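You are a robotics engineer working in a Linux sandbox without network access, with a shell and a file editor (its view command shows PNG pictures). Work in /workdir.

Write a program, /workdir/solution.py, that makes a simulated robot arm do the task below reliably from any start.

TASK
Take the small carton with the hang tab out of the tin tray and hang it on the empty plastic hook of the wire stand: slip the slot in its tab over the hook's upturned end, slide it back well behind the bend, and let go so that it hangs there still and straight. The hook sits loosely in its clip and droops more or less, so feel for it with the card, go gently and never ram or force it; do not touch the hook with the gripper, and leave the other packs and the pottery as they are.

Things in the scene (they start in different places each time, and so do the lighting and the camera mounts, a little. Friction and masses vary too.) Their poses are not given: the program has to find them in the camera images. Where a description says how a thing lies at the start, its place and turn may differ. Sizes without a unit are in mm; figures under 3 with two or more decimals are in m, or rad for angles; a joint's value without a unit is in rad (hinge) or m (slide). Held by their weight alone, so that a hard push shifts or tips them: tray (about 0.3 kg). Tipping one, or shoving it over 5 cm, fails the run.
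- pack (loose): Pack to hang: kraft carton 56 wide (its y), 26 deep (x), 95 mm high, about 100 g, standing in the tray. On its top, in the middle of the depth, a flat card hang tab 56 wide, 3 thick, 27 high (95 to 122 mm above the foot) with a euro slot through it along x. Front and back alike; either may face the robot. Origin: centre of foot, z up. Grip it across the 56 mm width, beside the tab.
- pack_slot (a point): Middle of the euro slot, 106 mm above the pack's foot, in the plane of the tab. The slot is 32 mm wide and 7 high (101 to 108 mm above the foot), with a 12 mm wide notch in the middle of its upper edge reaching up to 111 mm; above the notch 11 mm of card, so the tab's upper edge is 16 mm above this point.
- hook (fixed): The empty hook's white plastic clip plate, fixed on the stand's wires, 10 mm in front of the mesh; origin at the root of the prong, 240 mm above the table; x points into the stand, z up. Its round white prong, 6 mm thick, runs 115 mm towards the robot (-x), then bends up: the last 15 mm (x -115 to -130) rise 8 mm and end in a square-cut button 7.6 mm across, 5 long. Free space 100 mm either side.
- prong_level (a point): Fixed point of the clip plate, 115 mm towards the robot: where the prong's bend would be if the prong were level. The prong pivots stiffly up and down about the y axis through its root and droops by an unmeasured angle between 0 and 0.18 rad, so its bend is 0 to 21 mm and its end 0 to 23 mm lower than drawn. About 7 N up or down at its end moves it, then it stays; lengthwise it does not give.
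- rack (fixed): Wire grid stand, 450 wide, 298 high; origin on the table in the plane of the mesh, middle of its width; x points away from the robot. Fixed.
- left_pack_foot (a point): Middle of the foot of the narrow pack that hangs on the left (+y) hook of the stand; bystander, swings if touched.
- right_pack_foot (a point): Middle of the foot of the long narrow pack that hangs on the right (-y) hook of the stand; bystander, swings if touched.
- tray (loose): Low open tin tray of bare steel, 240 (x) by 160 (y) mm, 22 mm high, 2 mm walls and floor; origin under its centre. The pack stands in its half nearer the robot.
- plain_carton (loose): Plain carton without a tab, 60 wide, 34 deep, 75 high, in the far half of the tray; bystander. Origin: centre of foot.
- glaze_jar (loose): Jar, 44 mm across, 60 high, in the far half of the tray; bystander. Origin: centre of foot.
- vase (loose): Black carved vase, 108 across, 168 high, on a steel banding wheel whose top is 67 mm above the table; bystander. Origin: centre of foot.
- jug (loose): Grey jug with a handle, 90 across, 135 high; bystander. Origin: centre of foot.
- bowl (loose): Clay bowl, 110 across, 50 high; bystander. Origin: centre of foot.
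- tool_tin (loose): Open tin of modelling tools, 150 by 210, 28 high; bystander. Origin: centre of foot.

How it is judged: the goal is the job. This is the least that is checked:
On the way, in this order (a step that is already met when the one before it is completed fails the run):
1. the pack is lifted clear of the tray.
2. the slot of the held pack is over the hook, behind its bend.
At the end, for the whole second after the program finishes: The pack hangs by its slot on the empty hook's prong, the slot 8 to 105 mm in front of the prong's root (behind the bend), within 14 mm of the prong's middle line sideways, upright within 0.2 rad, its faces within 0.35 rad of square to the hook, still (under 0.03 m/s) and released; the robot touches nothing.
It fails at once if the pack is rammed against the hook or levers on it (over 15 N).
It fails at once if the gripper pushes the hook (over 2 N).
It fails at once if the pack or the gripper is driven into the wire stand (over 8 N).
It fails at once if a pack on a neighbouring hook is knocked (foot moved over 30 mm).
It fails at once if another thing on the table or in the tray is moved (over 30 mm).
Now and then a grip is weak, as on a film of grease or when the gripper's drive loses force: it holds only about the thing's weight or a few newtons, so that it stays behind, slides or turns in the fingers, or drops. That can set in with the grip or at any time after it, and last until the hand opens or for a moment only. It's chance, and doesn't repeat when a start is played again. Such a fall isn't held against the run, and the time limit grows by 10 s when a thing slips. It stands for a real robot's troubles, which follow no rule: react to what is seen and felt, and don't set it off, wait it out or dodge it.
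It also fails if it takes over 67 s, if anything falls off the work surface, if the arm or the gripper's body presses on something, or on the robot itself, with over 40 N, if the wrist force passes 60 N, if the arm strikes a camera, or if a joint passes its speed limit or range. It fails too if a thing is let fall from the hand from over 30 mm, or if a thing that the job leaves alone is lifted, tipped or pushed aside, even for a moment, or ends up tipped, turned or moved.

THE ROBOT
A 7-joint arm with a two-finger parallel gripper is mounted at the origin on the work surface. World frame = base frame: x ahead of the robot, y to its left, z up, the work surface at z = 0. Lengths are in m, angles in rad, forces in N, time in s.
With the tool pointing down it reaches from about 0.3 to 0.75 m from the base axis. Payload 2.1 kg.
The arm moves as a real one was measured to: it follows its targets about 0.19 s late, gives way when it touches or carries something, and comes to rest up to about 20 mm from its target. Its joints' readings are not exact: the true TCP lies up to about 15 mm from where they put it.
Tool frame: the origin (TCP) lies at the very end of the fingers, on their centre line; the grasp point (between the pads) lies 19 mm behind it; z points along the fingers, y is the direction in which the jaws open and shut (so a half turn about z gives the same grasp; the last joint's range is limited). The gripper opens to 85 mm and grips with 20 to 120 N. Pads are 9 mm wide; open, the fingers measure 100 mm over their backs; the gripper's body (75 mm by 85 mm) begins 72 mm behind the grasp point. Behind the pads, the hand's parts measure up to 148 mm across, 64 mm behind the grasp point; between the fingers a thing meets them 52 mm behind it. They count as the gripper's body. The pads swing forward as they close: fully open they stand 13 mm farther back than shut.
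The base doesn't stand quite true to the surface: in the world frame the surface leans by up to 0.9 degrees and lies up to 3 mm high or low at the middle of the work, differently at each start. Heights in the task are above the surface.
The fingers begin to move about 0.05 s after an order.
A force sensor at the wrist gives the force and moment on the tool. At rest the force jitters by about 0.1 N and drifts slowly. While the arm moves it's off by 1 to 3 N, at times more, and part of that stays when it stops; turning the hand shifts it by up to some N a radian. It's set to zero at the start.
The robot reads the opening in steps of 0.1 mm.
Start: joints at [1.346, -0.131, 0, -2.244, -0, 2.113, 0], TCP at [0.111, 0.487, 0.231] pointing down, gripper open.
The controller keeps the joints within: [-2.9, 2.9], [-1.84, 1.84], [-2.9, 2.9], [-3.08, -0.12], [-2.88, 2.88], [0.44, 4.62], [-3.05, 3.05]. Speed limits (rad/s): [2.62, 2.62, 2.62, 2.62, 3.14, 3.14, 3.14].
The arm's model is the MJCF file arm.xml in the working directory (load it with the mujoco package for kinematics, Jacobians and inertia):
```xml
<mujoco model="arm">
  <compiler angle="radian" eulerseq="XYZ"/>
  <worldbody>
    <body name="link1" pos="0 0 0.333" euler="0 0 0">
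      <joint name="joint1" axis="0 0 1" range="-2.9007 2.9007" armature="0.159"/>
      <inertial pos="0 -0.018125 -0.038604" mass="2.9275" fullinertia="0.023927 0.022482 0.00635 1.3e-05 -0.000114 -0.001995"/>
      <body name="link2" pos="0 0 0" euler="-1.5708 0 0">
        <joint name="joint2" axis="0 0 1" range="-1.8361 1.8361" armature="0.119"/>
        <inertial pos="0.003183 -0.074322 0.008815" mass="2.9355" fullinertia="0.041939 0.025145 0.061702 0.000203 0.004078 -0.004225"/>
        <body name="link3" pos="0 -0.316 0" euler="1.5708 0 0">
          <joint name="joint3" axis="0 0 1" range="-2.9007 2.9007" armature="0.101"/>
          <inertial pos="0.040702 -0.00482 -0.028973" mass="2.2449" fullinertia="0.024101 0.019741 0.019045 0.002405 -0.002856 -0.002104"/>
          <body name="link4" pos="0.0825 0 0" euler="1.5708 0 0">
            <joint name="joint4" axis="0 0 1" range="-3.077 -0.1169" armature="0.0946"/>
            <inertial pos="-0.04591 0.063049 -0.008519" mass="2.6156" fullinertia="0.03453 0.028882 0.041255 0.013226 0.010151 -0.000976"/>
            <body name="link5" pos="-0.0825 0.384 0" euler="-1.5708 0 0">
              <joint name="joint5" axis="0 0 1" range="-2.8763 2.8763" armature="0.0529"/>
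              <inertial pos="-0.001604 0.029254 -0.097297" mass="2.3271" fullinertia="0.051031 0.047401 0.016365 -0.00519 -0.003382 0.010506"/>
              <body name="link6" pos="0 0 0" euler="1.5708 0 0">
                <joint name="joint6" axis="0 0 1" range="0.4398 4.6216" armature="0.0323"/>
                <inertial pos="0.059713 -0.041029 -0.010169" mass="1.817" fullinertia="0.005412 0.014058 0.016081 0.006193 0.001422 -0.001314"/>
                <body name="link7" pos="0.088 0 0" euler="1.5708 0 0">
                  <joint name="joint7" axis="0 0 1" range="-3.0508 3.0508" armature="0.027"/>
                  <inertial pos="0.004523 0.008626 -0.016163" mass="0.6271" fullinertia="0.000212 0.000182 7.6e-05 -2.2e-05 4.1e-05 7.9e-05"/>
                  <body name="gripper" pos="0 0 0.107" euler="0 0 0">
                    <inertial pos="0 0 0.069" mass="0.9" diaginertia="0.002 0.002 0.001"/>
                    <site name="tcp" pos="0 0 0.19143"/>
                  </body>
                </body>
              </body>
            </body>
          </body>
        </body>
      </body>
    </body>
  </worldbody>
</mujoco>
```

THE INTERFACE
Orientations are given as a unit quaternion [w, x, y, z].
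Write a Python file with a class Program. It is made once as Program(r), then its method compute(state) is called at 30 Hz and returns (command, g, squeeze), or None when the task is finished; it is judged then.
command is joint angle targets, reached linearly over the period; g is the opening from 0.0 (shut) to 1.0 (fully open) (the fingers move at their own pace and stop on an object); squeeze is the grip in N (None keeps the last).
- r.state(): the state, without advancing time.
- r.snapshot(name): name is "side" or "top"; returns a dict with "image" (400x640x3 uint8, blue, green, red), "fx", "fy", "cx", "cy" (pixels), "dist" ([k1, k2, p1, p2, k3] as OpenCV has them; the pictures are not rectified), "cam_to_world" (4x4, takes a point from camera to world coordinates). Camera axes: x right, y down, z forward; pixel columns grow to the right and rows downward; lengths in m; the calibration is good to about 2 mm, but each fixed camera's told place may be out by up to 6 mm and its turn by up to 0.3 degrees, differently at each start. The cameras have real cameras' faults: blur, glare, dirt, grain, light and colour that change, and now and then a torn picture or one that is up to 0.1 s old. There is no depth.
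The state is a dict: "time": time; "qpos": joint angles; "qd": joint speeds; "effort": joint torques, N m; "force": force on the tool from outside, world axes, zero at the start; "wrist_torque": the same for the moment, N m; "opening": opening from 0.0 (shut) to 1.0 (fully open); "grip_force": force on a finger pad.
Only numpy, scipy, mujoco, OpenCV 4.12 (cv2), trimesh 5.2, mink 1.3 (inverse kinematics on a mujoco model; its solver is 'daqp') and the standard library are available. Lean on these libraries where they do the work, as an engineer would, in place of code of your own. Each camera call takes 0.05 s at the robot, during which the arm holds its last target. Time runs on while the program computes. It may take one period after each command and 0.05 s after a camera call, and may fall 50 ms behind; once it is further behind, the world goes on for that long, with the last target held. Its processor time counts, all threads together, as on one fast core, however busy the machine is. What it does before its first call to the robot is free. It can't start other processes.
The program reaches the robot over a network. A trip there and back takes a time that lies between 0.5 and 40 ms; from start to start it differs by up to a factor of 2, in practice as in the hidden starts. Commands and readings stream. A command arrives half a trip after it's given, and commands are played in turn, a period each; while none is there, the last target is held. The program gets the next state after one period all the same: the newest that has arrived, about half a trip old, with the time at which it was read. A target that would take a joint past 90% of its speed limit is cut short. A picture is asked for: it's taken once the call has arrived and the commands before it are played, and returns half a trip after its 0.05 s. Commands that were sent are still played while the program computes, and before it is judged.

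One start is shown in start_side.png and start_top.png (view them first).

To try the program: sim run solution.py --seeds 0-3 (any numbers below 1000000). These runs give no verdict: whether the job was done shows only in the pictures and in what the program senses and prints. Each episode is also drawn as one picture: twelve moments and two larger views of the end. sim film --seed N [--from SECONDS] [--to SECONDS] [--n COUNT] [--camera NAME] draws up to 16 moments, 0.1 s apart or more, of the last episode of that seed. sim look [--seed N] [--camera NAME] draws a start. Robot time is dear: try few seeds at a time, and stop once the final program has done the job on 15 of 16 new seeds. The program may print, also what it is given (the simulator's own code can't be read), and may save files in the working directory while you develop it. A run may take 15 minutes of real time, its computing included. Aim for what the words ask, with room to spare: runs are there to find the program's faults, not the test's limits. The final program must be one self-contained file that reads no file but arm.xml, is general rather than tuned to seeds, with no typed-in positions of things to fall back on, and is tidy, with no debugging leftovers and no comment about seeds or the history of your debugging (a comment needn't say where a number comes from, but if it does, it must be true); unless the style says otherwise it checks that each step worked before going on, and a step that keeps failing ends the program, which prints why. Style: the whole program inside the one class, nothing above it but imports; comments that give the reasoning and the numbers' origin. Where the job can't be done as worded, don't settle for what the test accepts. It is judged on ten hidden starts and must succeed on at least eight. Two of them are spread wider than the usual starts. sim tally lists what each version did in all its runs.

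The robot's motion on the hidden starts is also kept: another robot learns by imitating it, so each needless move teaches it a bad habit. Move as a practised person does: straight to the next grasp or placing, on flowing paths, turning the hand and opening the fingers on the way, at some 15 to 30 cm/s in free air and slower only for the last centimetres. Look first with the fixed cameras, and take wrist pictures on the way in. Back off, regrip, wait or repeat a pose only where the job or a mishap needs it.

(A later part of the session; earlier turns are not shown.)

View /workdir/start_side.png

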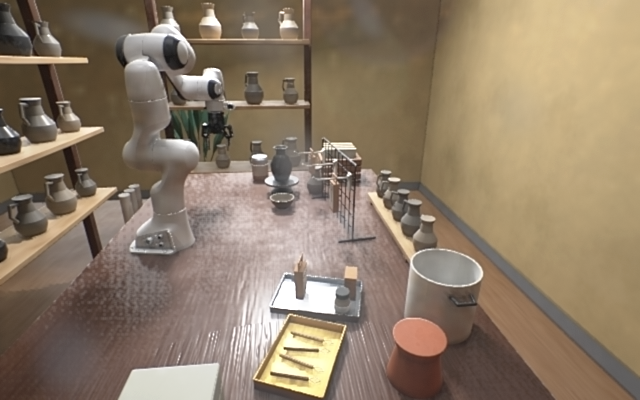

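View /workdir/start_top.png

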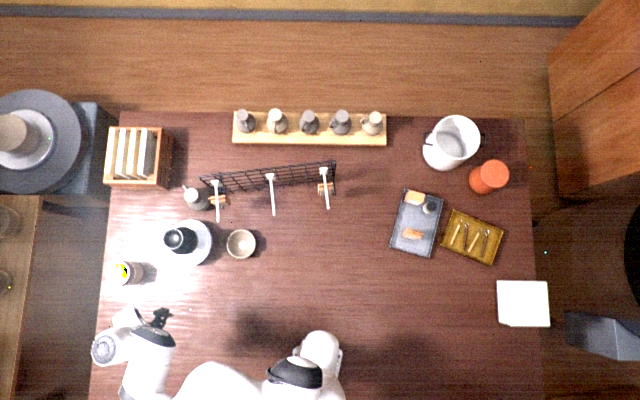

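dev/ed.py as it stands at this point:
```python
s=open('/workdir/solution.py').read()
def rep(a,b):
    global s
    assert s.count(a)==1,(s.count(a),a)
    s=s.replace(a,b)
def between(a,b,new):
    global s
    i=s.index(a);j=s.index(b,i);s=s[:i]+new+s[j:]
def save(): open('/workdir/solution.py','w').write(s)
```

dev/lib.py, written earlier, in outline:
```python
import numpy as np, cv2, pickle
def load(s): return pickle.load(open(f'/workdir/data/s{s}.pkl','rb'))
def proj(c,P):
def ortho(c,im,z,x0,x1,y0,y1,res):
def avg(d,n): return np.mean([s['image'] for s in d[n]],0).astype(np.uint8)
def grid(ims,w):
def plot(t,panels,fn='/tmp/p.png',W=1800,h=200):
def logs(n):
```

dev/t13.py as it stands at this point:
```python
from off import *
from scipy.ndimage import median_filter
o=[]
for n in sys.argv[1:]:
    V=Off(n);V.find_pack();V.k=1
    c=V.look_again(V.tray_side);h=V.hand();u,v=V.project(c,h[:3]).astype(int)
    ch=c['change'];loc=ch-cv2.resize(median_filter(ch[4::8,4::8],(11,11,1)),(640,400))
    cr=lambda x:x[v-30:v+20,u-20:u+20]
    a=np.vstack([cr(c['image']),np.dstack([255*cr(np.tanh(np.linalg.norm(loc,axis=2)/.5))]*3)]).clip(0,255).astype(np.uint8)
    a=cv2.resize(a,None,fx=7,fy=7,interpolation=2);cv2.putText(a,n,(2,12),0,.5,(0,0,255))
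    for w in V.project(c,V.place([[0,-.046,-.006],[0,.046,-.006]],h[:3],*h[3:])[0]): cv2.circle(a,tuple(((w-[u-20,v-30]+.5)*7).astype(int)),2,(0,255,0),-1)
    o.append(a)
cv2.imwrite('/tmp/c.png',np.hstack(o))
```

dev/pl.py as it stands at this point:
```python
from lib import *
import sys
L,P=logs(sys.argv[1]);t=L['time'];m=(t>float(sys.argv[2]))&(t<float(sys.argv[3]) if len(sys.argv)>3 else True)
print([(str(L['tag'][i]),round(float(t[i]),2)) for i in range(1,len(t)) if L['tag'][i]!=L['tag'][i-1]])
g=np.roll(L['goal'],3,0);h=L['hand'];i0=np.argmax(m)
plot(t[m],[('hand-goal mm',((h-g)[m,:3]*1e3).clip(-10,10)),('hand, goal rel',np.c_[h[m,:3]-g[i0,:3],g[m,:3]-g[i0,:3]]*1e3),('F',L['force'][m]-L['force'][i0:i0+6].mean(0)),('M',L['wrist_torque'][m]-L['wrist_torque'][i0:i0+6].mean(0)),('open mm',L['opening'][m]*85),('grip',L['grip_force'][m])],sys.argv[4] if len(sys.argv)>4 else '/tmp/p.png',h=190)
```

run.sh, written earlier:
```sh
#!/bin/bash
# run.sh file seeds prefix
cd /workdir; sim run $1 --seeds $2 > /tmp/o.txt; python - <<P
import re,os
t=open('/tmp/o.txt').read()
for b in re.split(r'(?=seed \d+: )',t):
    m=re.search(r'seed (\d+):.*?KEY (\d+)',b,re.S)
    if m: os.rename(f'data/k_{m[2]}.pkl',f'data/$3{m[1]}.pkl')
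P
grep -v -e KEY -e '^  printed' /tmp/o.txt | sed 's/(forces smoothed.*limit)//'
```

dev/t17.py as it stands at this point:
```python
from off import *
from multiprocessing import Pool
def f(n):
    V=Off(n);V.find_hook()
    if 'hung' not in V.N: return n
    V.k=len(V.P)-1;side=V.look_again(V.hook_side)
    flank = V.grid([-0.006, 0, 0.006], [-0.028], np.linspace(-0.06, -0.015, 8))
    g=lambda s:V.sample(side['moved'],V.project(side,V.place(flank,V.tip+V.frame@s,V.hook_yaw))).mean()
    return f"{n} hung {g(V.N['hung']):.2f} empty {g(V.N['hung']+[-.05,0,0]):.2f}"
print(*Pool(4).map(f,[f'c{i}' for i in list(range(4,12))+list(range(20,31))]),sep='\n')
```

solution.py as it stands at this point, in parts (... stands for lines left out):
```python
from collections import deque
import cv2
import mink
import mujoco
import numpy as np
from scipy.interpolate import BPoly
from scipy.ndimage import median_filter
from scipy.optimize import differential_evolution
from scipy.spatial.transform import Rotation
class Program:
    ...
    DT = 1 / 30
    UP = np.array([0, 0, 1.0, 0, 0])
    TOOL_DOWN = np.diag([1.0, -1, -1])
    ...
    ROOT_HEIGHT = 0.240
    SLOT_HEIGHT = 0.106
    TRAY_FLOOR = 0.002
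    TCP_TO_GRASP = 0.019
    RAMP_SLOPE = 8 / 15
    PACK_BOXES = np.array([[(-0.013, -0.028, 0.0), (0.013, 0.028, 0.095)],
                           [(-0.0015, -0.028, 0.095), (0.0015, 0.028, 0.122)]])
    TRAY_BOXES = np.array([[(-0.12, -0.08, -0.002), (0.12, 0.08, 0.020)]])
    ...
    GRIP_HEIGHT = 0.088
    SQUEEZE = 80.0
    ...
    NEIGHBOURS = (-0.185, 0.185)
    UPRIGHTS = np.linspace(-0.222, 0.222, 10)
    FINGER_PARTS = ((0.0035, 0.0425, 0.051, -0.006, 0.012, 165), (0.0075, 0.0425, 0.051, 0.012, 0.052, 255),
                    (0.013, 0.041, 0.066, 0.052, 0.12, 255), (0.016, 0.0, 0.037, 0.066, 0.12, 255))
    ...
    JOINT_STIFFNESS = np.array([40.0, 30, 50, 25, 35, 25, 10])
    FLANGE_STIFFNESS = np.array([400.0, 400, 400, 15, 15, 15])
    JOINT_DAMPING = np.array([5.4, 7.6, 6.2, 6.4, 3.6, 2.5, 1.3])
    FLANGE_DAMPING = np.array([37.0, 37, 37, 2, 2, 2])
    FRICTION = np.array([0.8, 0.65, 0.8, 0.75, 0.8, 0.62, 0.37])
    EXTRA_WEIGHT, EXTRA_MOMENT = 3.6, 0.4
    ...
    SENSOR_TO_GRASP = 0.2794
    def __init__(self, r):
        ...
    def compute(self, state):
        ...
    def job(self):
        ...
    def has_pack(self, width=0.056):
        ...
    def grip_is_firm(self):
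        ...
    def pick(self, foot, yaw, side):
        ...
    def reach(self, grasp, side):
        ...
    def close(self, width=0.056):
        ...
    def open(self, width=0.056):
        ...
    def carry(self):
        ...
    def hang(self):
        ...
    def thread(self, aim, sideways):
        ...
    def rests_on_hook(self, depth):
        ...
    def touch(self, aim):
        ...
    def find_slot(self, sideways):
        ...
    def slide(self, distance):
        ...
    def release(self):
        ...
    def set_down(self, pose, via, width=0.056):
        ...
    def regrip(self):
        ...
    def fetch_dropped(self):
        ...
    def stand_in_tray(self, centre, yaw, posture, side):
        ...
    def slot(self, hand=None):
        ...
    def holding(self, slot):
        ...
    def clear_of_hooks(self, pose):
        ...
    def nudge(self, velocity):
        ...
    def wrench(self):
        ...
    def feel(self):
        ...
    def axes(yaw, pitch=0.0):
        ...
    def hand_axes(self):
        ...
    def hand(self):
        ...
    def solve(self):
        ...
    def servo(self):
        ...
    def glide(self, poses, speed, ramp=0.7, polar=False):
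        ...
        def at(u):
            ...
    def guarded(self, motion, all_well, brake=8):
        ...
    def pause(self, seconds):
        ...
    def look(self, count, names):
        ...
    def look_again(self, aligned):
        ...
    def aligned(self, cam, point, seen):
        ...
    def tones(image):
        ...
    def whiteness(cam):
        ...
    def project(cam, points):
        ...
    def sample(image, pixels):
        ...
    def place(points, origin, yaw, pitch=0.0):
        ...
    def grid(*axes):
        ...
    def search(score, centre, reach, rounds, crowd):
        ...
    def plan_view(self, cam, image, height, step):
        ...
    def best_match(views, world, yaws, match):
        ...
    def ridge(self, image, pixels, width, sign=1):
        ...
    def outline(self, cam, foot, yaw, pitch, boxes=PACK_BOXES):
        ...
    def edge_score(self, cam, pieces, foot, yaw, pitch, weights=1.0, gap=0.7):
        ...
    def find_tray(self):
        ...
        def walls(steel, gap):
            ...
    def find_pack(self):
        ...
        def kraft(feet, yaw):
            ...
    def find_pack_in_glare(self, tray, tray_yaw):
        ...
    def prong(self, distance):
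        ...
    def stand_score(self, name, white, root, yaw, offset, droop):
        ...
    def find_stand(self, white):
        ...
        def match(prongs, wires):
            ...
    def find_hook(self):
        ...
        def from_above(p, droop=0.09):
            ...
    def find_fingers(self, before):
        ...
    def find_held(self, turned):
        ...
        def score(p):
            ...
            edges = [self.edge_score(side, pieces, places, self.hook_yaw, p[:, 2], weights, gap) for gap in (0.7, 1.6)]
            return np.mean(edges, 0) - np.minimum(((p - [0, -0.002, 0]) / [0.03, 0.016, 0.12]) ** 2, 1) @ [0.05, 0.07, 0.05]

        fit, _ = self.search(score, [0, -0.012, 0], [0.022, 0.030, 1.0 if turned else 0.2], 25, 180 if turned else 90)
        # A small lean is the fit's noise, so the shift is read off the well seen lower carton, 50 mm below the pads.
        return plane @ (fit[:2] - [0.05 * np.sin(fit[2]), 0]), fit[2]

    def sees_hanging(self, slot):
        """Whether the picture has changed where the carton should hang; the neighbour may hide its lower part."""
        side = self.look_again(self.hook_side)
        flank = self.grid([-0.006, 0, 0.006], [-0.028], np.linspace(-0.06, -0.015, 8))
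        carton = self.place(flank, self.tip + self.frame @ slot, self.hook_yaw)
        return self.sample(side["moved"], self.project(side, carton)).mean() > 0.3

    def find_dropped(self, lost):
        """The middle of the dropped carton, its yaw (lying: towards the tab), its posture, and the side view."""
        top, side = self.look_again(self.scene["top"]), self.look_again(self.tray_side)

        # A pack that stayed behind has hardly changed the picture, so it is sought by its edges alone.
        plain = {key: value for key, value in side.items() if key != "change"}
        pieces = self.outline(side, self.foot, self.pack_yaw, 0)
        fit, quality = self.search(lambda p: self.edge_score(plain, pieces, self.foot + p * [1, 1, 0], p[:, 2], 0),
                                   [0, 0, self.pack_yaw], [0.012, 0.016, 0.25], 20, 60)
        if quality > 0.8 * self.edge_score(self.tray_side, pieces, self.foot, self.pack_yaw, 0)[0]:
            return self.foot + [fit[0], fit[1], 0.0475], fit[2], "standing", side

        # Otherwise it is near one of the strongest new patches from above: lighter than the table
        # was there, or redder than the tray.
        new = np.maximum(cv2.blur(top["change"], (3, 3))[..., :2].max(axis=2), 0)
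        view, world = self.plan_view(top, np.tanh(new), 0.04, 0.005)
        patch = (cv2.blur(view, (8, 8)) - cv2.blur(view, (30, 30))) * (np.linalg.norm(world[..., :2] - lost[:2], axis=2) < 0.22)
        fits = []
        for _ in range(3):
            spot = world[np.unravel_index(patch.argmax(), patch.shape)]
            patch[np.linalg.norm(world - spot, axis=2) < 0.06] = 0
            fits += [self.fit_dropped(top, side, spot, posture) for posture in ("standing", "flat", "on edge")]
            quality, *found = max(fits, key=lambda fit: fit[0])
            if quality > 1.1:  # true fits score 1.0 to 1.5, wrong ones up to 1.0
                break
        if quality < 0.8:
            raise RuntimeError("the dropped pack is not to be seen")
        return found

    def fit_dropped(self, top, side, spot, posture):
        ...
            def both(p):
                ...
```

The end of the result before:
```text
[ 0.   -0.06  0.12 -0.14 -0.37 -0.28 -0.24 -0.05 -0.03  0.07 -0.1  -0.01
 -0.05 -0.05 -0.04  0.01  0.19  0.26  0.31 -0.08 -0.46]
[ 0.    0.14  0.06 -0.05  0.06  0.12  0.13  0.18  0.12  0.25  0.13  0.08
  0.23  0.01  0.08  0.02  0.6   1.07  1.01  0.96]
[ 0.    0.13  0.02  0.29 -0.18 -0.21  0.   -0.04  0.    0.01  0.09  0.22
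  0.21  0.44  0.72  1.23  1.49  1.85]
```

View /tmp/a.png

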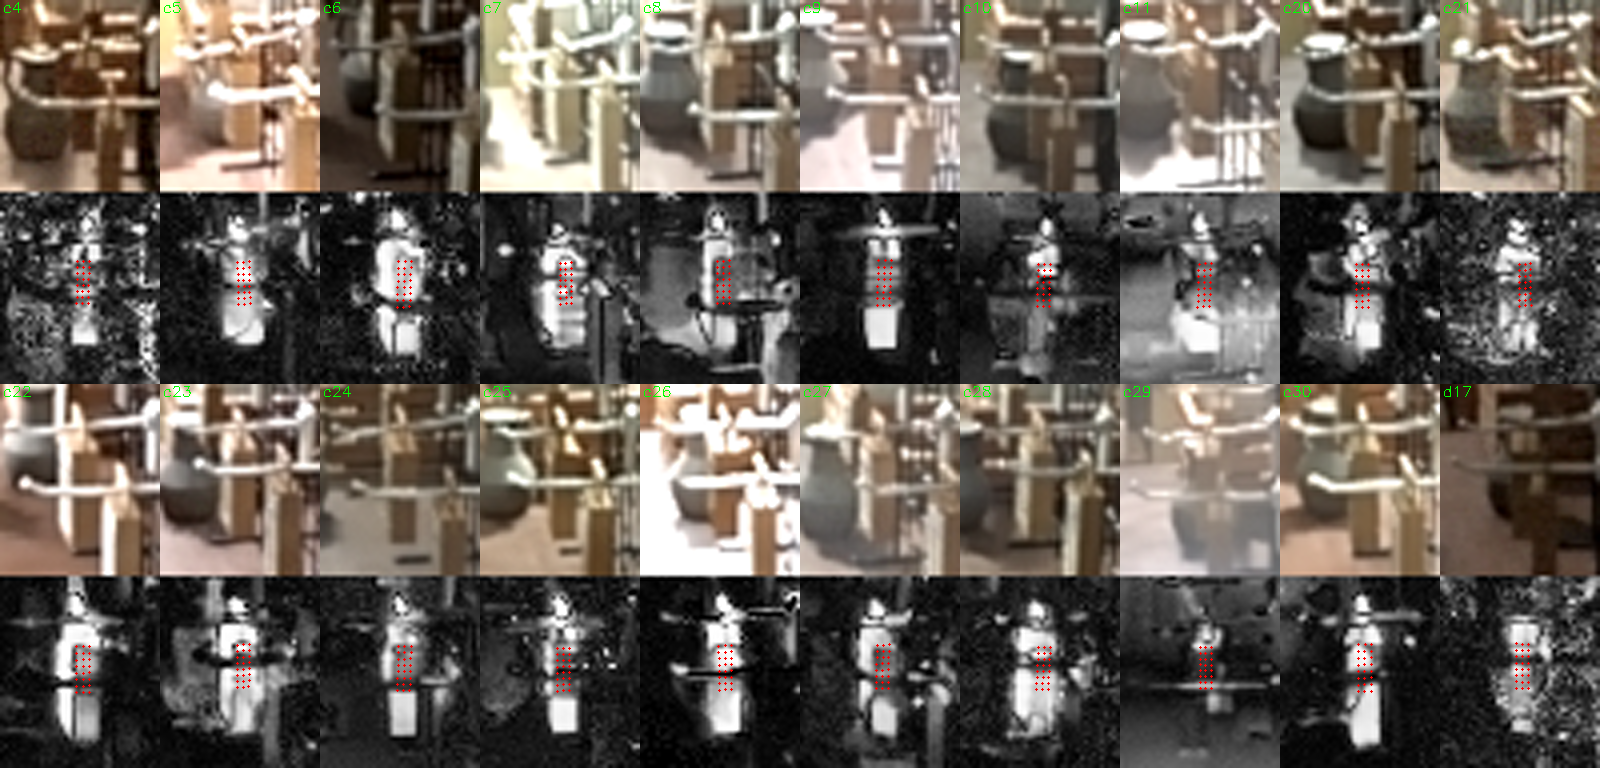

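```bash
cd /workdir/dev; python - <<'E'
from ed import *
between("    def sees_hanging","    def find_dropped",'''    def sees_hanging(self, slot):
        """Whether the picture has changed where the pack should hang.

        The neighbours, of the same kraft, stand before and behind much of it, so a third of its height is enough."""
        side = self.look_again(self.hook_side)
        middle = self.grid([-0.006, 0, 0.006], [-0.014], np.linspace(-0.10, 0, 24))
        moved = self.sample(side["moved"], self.project(side, self.place(middle, self.tip + self.frame @ slot, self.hook_yaw)))
        return np.quantile(moved, 2 / 3) > 0.35

''')
save()
E
sed -i -e 's/\[-0.028\], np.linspace(-0.06, -0.015, 8)/[-0.014], np.linspace(-0.10, 0, 24)/' -e 's/g=lambda s:V.sample(\(.*\))\.mean()/g=lambda s:np.quantile(V.sample(\1),2\/3)/' t17.py; python t17.py
```

```text
c4 hung 0.73 empty 0.29
c5 hung 0.85 empty 0.10
c6 hung 0.84 empty 0.11
c7 hung 0.77 empty 0.10
c8 hung 0.57 empty 0.45
c9 hung 0.89 empty 0.09
c10 hung 0.55 empty 0.17
c11 hung 0.76 empty 0.54
c20 hung 0.80 empty 0.26
c21 hung 0.70 empty 0.32
c22 hung 0.71 empty 0.12
c23 hung 0.82 empty 0.37
c24 hung 0.80 empty 0.12
c25 hung 0.75 empty 0.23
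c26 hung 0.94 empty 0.07
c27 hung 0.63 empty 0.14
c28 hung 0.82 empty 0.12
c29 hung 0.45 empty 0.16
c30 hung 0.90 empty 0.11
```

```bash
cd /workdir; sed -i 's|2 / 3) > 0.35|2 / 3) > 0.4|' solution.py; cat solution.py dev/devlog.py > dev/cur.py; md5sum solution.py; sim run solution.py --seeds 100-103
```

```text
dca6ec4bcb08f65f24ff74b9bffcc4c5  solution.py
seed 100: ran (21.01 s, 0.76 s of it while the program computed)
  peaks (forces smoothed over 0.04 s; joint_speed as a share of its limit): {'wrist_N': 3.98, 'joint_speed': 0.32}
  printed:
    The pack hangs on the hook.
seed 101: ran (20.67 s, 0.8 s of it while the program computed)
  peaks (forces smoothed over 0.04 s; joint_speed as a share of its limit): {'wrist_N': 5.02, 'joint_speed': 0.34}
  printed:
    The pack hangs on the hook.
seed 102: ran (21.34 s, 0.82 s of it while the program computed)
  peaks (forces smoothed over 0.04 s; joint_speed as a share of its limit): {'wrist_N': 3.83, 'joint_speed': 0.34}
  printed:
    The pack hangs on the hook.
seed 103: ran (24.02 s, 0.93 s of it while the program computed)
  peaks (forces smoothed over 0.04 s; joint_speed as a share of its limit): {'wrist_N': 5.49, 'joint_speed': 0.3}
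  printed:
    The grip is not to be trusted: setting the pack down to grip it again.
    The pack hangs on the hook.
seed 100 drawn, picture: /workdir/pics/film_108_100.png
seed 101 drawn, picture: /workdir/pics/film_108_101.png
seed 102 drawn, picture: /workdir/pics/film_108_102.png
seed 103 drawn, picture: /workdir/pics/film_108_103.png
4 run
```

View /workdir/pics/film_108_103.png

```bash
cd /workdir; sim run solution.py --seeds 104-109 | sed 's/(forces smoothed.*limit)//'
```

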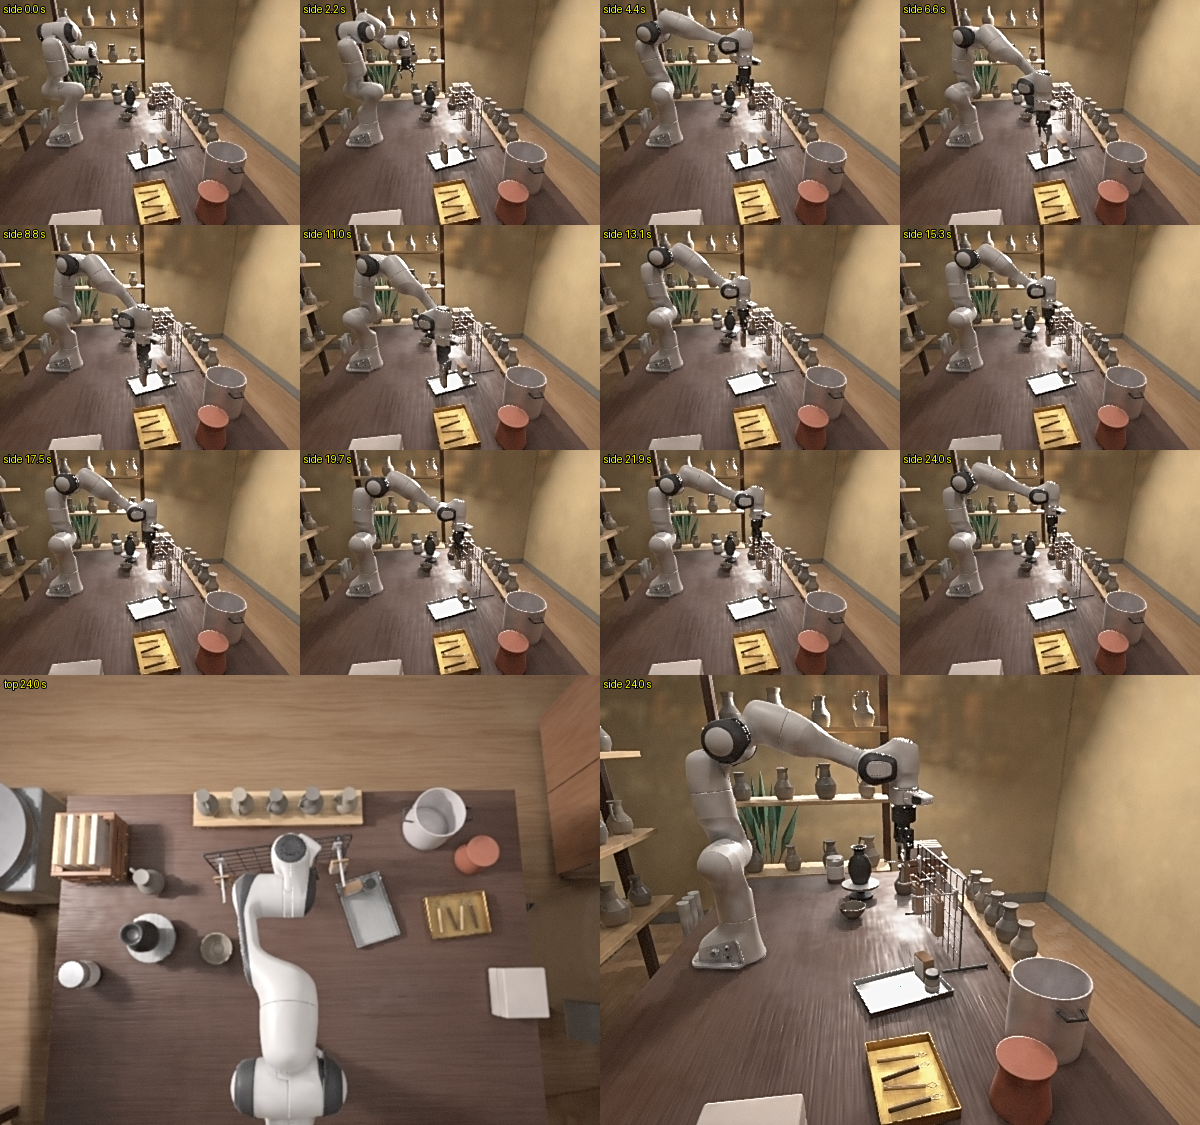

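```text
seed 104: ran (21.34 s, 0.88 s of it while the program computed)
  peaks : {'wrist_N': 4.04, 'joint_speed': 0.25}
  printed:
    The pack hangs on the hook.
seed 105: ran (30.31 s, 0.8 s of it while the program computed)
  peaks : {'wrist_N': 5.87, 'joint_speed': 0.3}
  printed:
    The grip is not to be trusted: setting the pack down to grip it again.
    The grip is not to be trusted: setting the pack down to grip it again.
    The grip is not to be trusted: setting the pack down to grip it again.
    The pack hangs on the hook.
seed 106: ran (23.57 s, 0.84 s of it while the program computed)
  peaks : {'wrist_N': 9.96, 'joint_speed': 0.33}
  printed:
    The grip is not to be trusted: setting the pack down to grip it again.
    The pack hangs on the hook.
seed 107: ran (23.9 s, 0.88 s of it while the program computed)
  peaks : {'wrist_N': 4.98, 'joint_speed': 0.35}
  printed:
    The grip is not to be trusted: setting the pack down to grip it again.
    The pack hangs on the hook.
seed 108: ran (21.16 s, 0.82 s of it while the program computed)
  peaks : {'wrist_N': 4.02, 'joint_speed': 0.3}
  printed:
    The pack hangs on the hook.
seed 109: ran (22.23 s, 0.85 s of it while the program computed)
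  peaks : {'wrist_N': 4.45, 'joint_speed': 0.35}
  printed:
    The pack hangs on the hook.
seed 104 drawn, picture: /workdir/pics/film_114_104.png
seed 105 drawn, picture: /workdir/pics/film_114_105.png
seed 106 drawn, picture: /workdir/pics/film_114_106.png
seed 107 drawn, picture: /workdir/pics/film_114_107.png
seed 108 drawn, picture: /workdir/pics/film_114_108.png
seed 109 drawn, picture: /workdir/pics/film_114_109.png
6 run
```

```bash
cd /workdir; dev/run.sh dev/cur.py 105,107 c; cd dev; python - <<'E'
from lib import *
np.set_printoptions(linewidth=200,suppress=True)
for n in('c105','c107','c20','c21','c22','c23','c24'):
    L,P=logs(n);i=np.argmax(L['grip_force']>0);print(n,L['time'][i]);print(np.round(L['grip_force'][i-2:i+16]));print(np.round(L['opening'][i-2:i+16]*85,1));print(np.round((L['goal'][i-2:i+16,2]-L['goal'][i,2])*1e3,2))
E
```

```text
seed 105: ran (11.1 s, 0.68 s of it while the program computed)
  peaks : {'wrist_N': 8.03, 'joint_speed': 0.2}
    0.5 tip [546.27 205.19 233.32] 0.01 0.11 pack [ 479.14 -334.2 ] -0.08 [0.52, 0.52, 0.86, 3.03, 1.82, 3.03]
    6.1 fingers [0.17 1.15 0.96]
    A finger landed on the pack: moving over.
    A finger landed on the pack: moving over.
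    A finger landed on the pack: moving over.
    Stopped: the fingers keep landing on the pack
seed 107: ran (22.16 s, 0.83 s of it while the program computed)
  peaks : {'wrist_N': 4.41, 'joint_speed': 0.35}
    0.5 tip [581.83  95.83 229.52] -0.14 0.14 pack [ 501.82 -395.93] 0.27 [0.67, 0.67, 0.79, 3.02, 2.23, 3.02]
    6.2 fingers [ 0.86 -5.41 -4.23]
    8.3 closed 53.3 83.89 first 66.8
    11.6 held [-8.68  1.19  0.78] 0.04 0.54
    15.8 touch [-0.69 -0.2  -6.96] moved [3.05 3.06 8.  ] None
    18.4 slid [60.99  0.43 -1.64] [1.45 0.71 1.93] True grip 84.09
    The pack hangs on the hook.
seed 105 drawn, picture: /workdir/pics/film_116_105.png
seed 107 drawn, picture: /workdir/pics/film_116_107.png
2 run
c105 6.7167
[0. 0. 1. 5. 4. 0. 0. 0. 0. 0. 0. 0. 0. 0. 0. 0. 0. 0.]
[85. 85. 85. 85. 85. 85. 85. 85. 85. 85. 85. 85. 85. 85. 85. 85. 85. 85.]
[ 4.6   2.3   0.    0.    0.    0.    0.04  0.24  0.74  1.65  3.01  4.77  6.82  8.98 11.09 13.04 14.66 15.77]
c107 7.8917
[ 0.  0.  0.  1.  1.  1.  1. 41. 84. 84. 84. 84. 84. 84. 84. 84. 84. 84.]
[72.  69.3 66.8 64.3 61.7 59.2 56.6 54.5 53.4 53.3 53.3 53.3 53.3 53.3 53.3 53.3 53.3 53.3]
[0.   0.   0.   0.   0.   0.   0.   0.   0.   0.   0.   0.   0.   0.02 0.1  0.32 0.78 1.59]
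c20 8.0583
[ 0.  0.  0.  1.  4. 43. 83. 83. 84. 83. 84. 84. 84. 84. 84. 84. 84. 84.]
[66.8 64.3 61.7 59.2 56.6 54.6 53.4 53.4 53.4 53.4 53.4 53.4 53.4 53.4 53.4 53.4 53.4 53.4]
[0.   0.   0.   0.   0.   0.   0.   0.   0.   0.   0.   0.02 0.1  0.32 0.78 1.59 2.86 4.71]
c21 7.6417
[ 0.  0.  0.  1.  0.  0.  0.  0.  0. 43. 84. 84. 84. 84. 84. 84. 84. 84.]
[77.1 74.5 72.  69.3 66.8 64.3 61.7 59.2 56.6 54.6 53.5 53.5 53.5 53.5 53.5 53.5 53.5 53.5]
[0.   0.   0.   0.   0.   0.   0.   0.   0.   0.   0.   0.   0.   0.   0.   0.02 0.1  0.32]
c22 8.15
[ 0.  0.  0.  0.  0.  0.  0. 25. 84. 84. 84. 84. 84. 84. 84. 84. 84. 84.]
[72.7 70.1 67.5 65.  62.4 59.9 57.4 55.1 53.6 53.5 53.5 53.5 53.5 53.5 53.5 53.5 53.5 53.5]
[0.   0.   0.   0.   0.   0.   0.   0.   0.   0.   0.   0.   0.   0.02 0.1  0.32 0.78 1.6 ]
c23 8.0667
[ 0.  0. 25. 83. 84. 84. 84. 84. 84. 84. 84. 84. 84. 84. 84. 84. 84. 84.]
[59.9 57.4 55.1 53.5 53.5 53.5 53.5 53.5 53.5 53.5 53.5 53.5 53.5 53.5 53.5 53.5 53.5 53.5]
[ 0.    0.    0.    0.    0.    0.    0.    0.    0.02  0.1   0.32  0.79  1.6   2.89  4.76  7.3  10.61 14.71]
c24 7.9833
[ 0.  0.  1.  1.  1.  0.  0.  0. 43. 84. 84. 84. 84. 84. 84. 84. 84. 84.]
[74.5 72.  69.3 66.8 64.3 61.7 59.2 56.6 54.6 53.5 53.5 53.5 53.5 53.5 53.5 53.5 53.5 53.5]
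[0.   0.   0.   0.   0.   0.   0.   0.   0.   0.   0.   0.   0.   0.   0.02 0.1  0.32 0.79]
```

```bash
cd /workdir/dev; python t6.py c105 c107; cp /tmp/a.png /tmp/a1.png; python t13.py c105; python pl.py c105 6.2 11.1; python - <<'E'
import cv2,numpy as np
a=cv2.imread('/tmp/a1.png')[:,:320];a=cv2.resize(a,(int(320*700/a.shape[0]),700));cv2.imwrite('/tmp/a.png',np.hstack([a,cv2.imread('/tmp/c.png')]))
E
```

View /tmp/a.png

View /tmp/p.png

View /workdir/pics/film_114_105.png

```text
c105 [ 0.479 -0.334] -0.08 [0.52, 0.52, 0.86] glare [7. 5.] -0.01 0.42 | [0.546 0.205 0.233] 0.01 0.113 [3.03, 1.82, 3.03]
c107 [ 0.502 -0.396] 0.27 [0.67, 0.67, 0.79] glare [-1. -1.] -0.01 0.57 | [0.582 0.096 0.23 ] -0.14 0.142 [3.02, 2.23, 3.02]
[]
```

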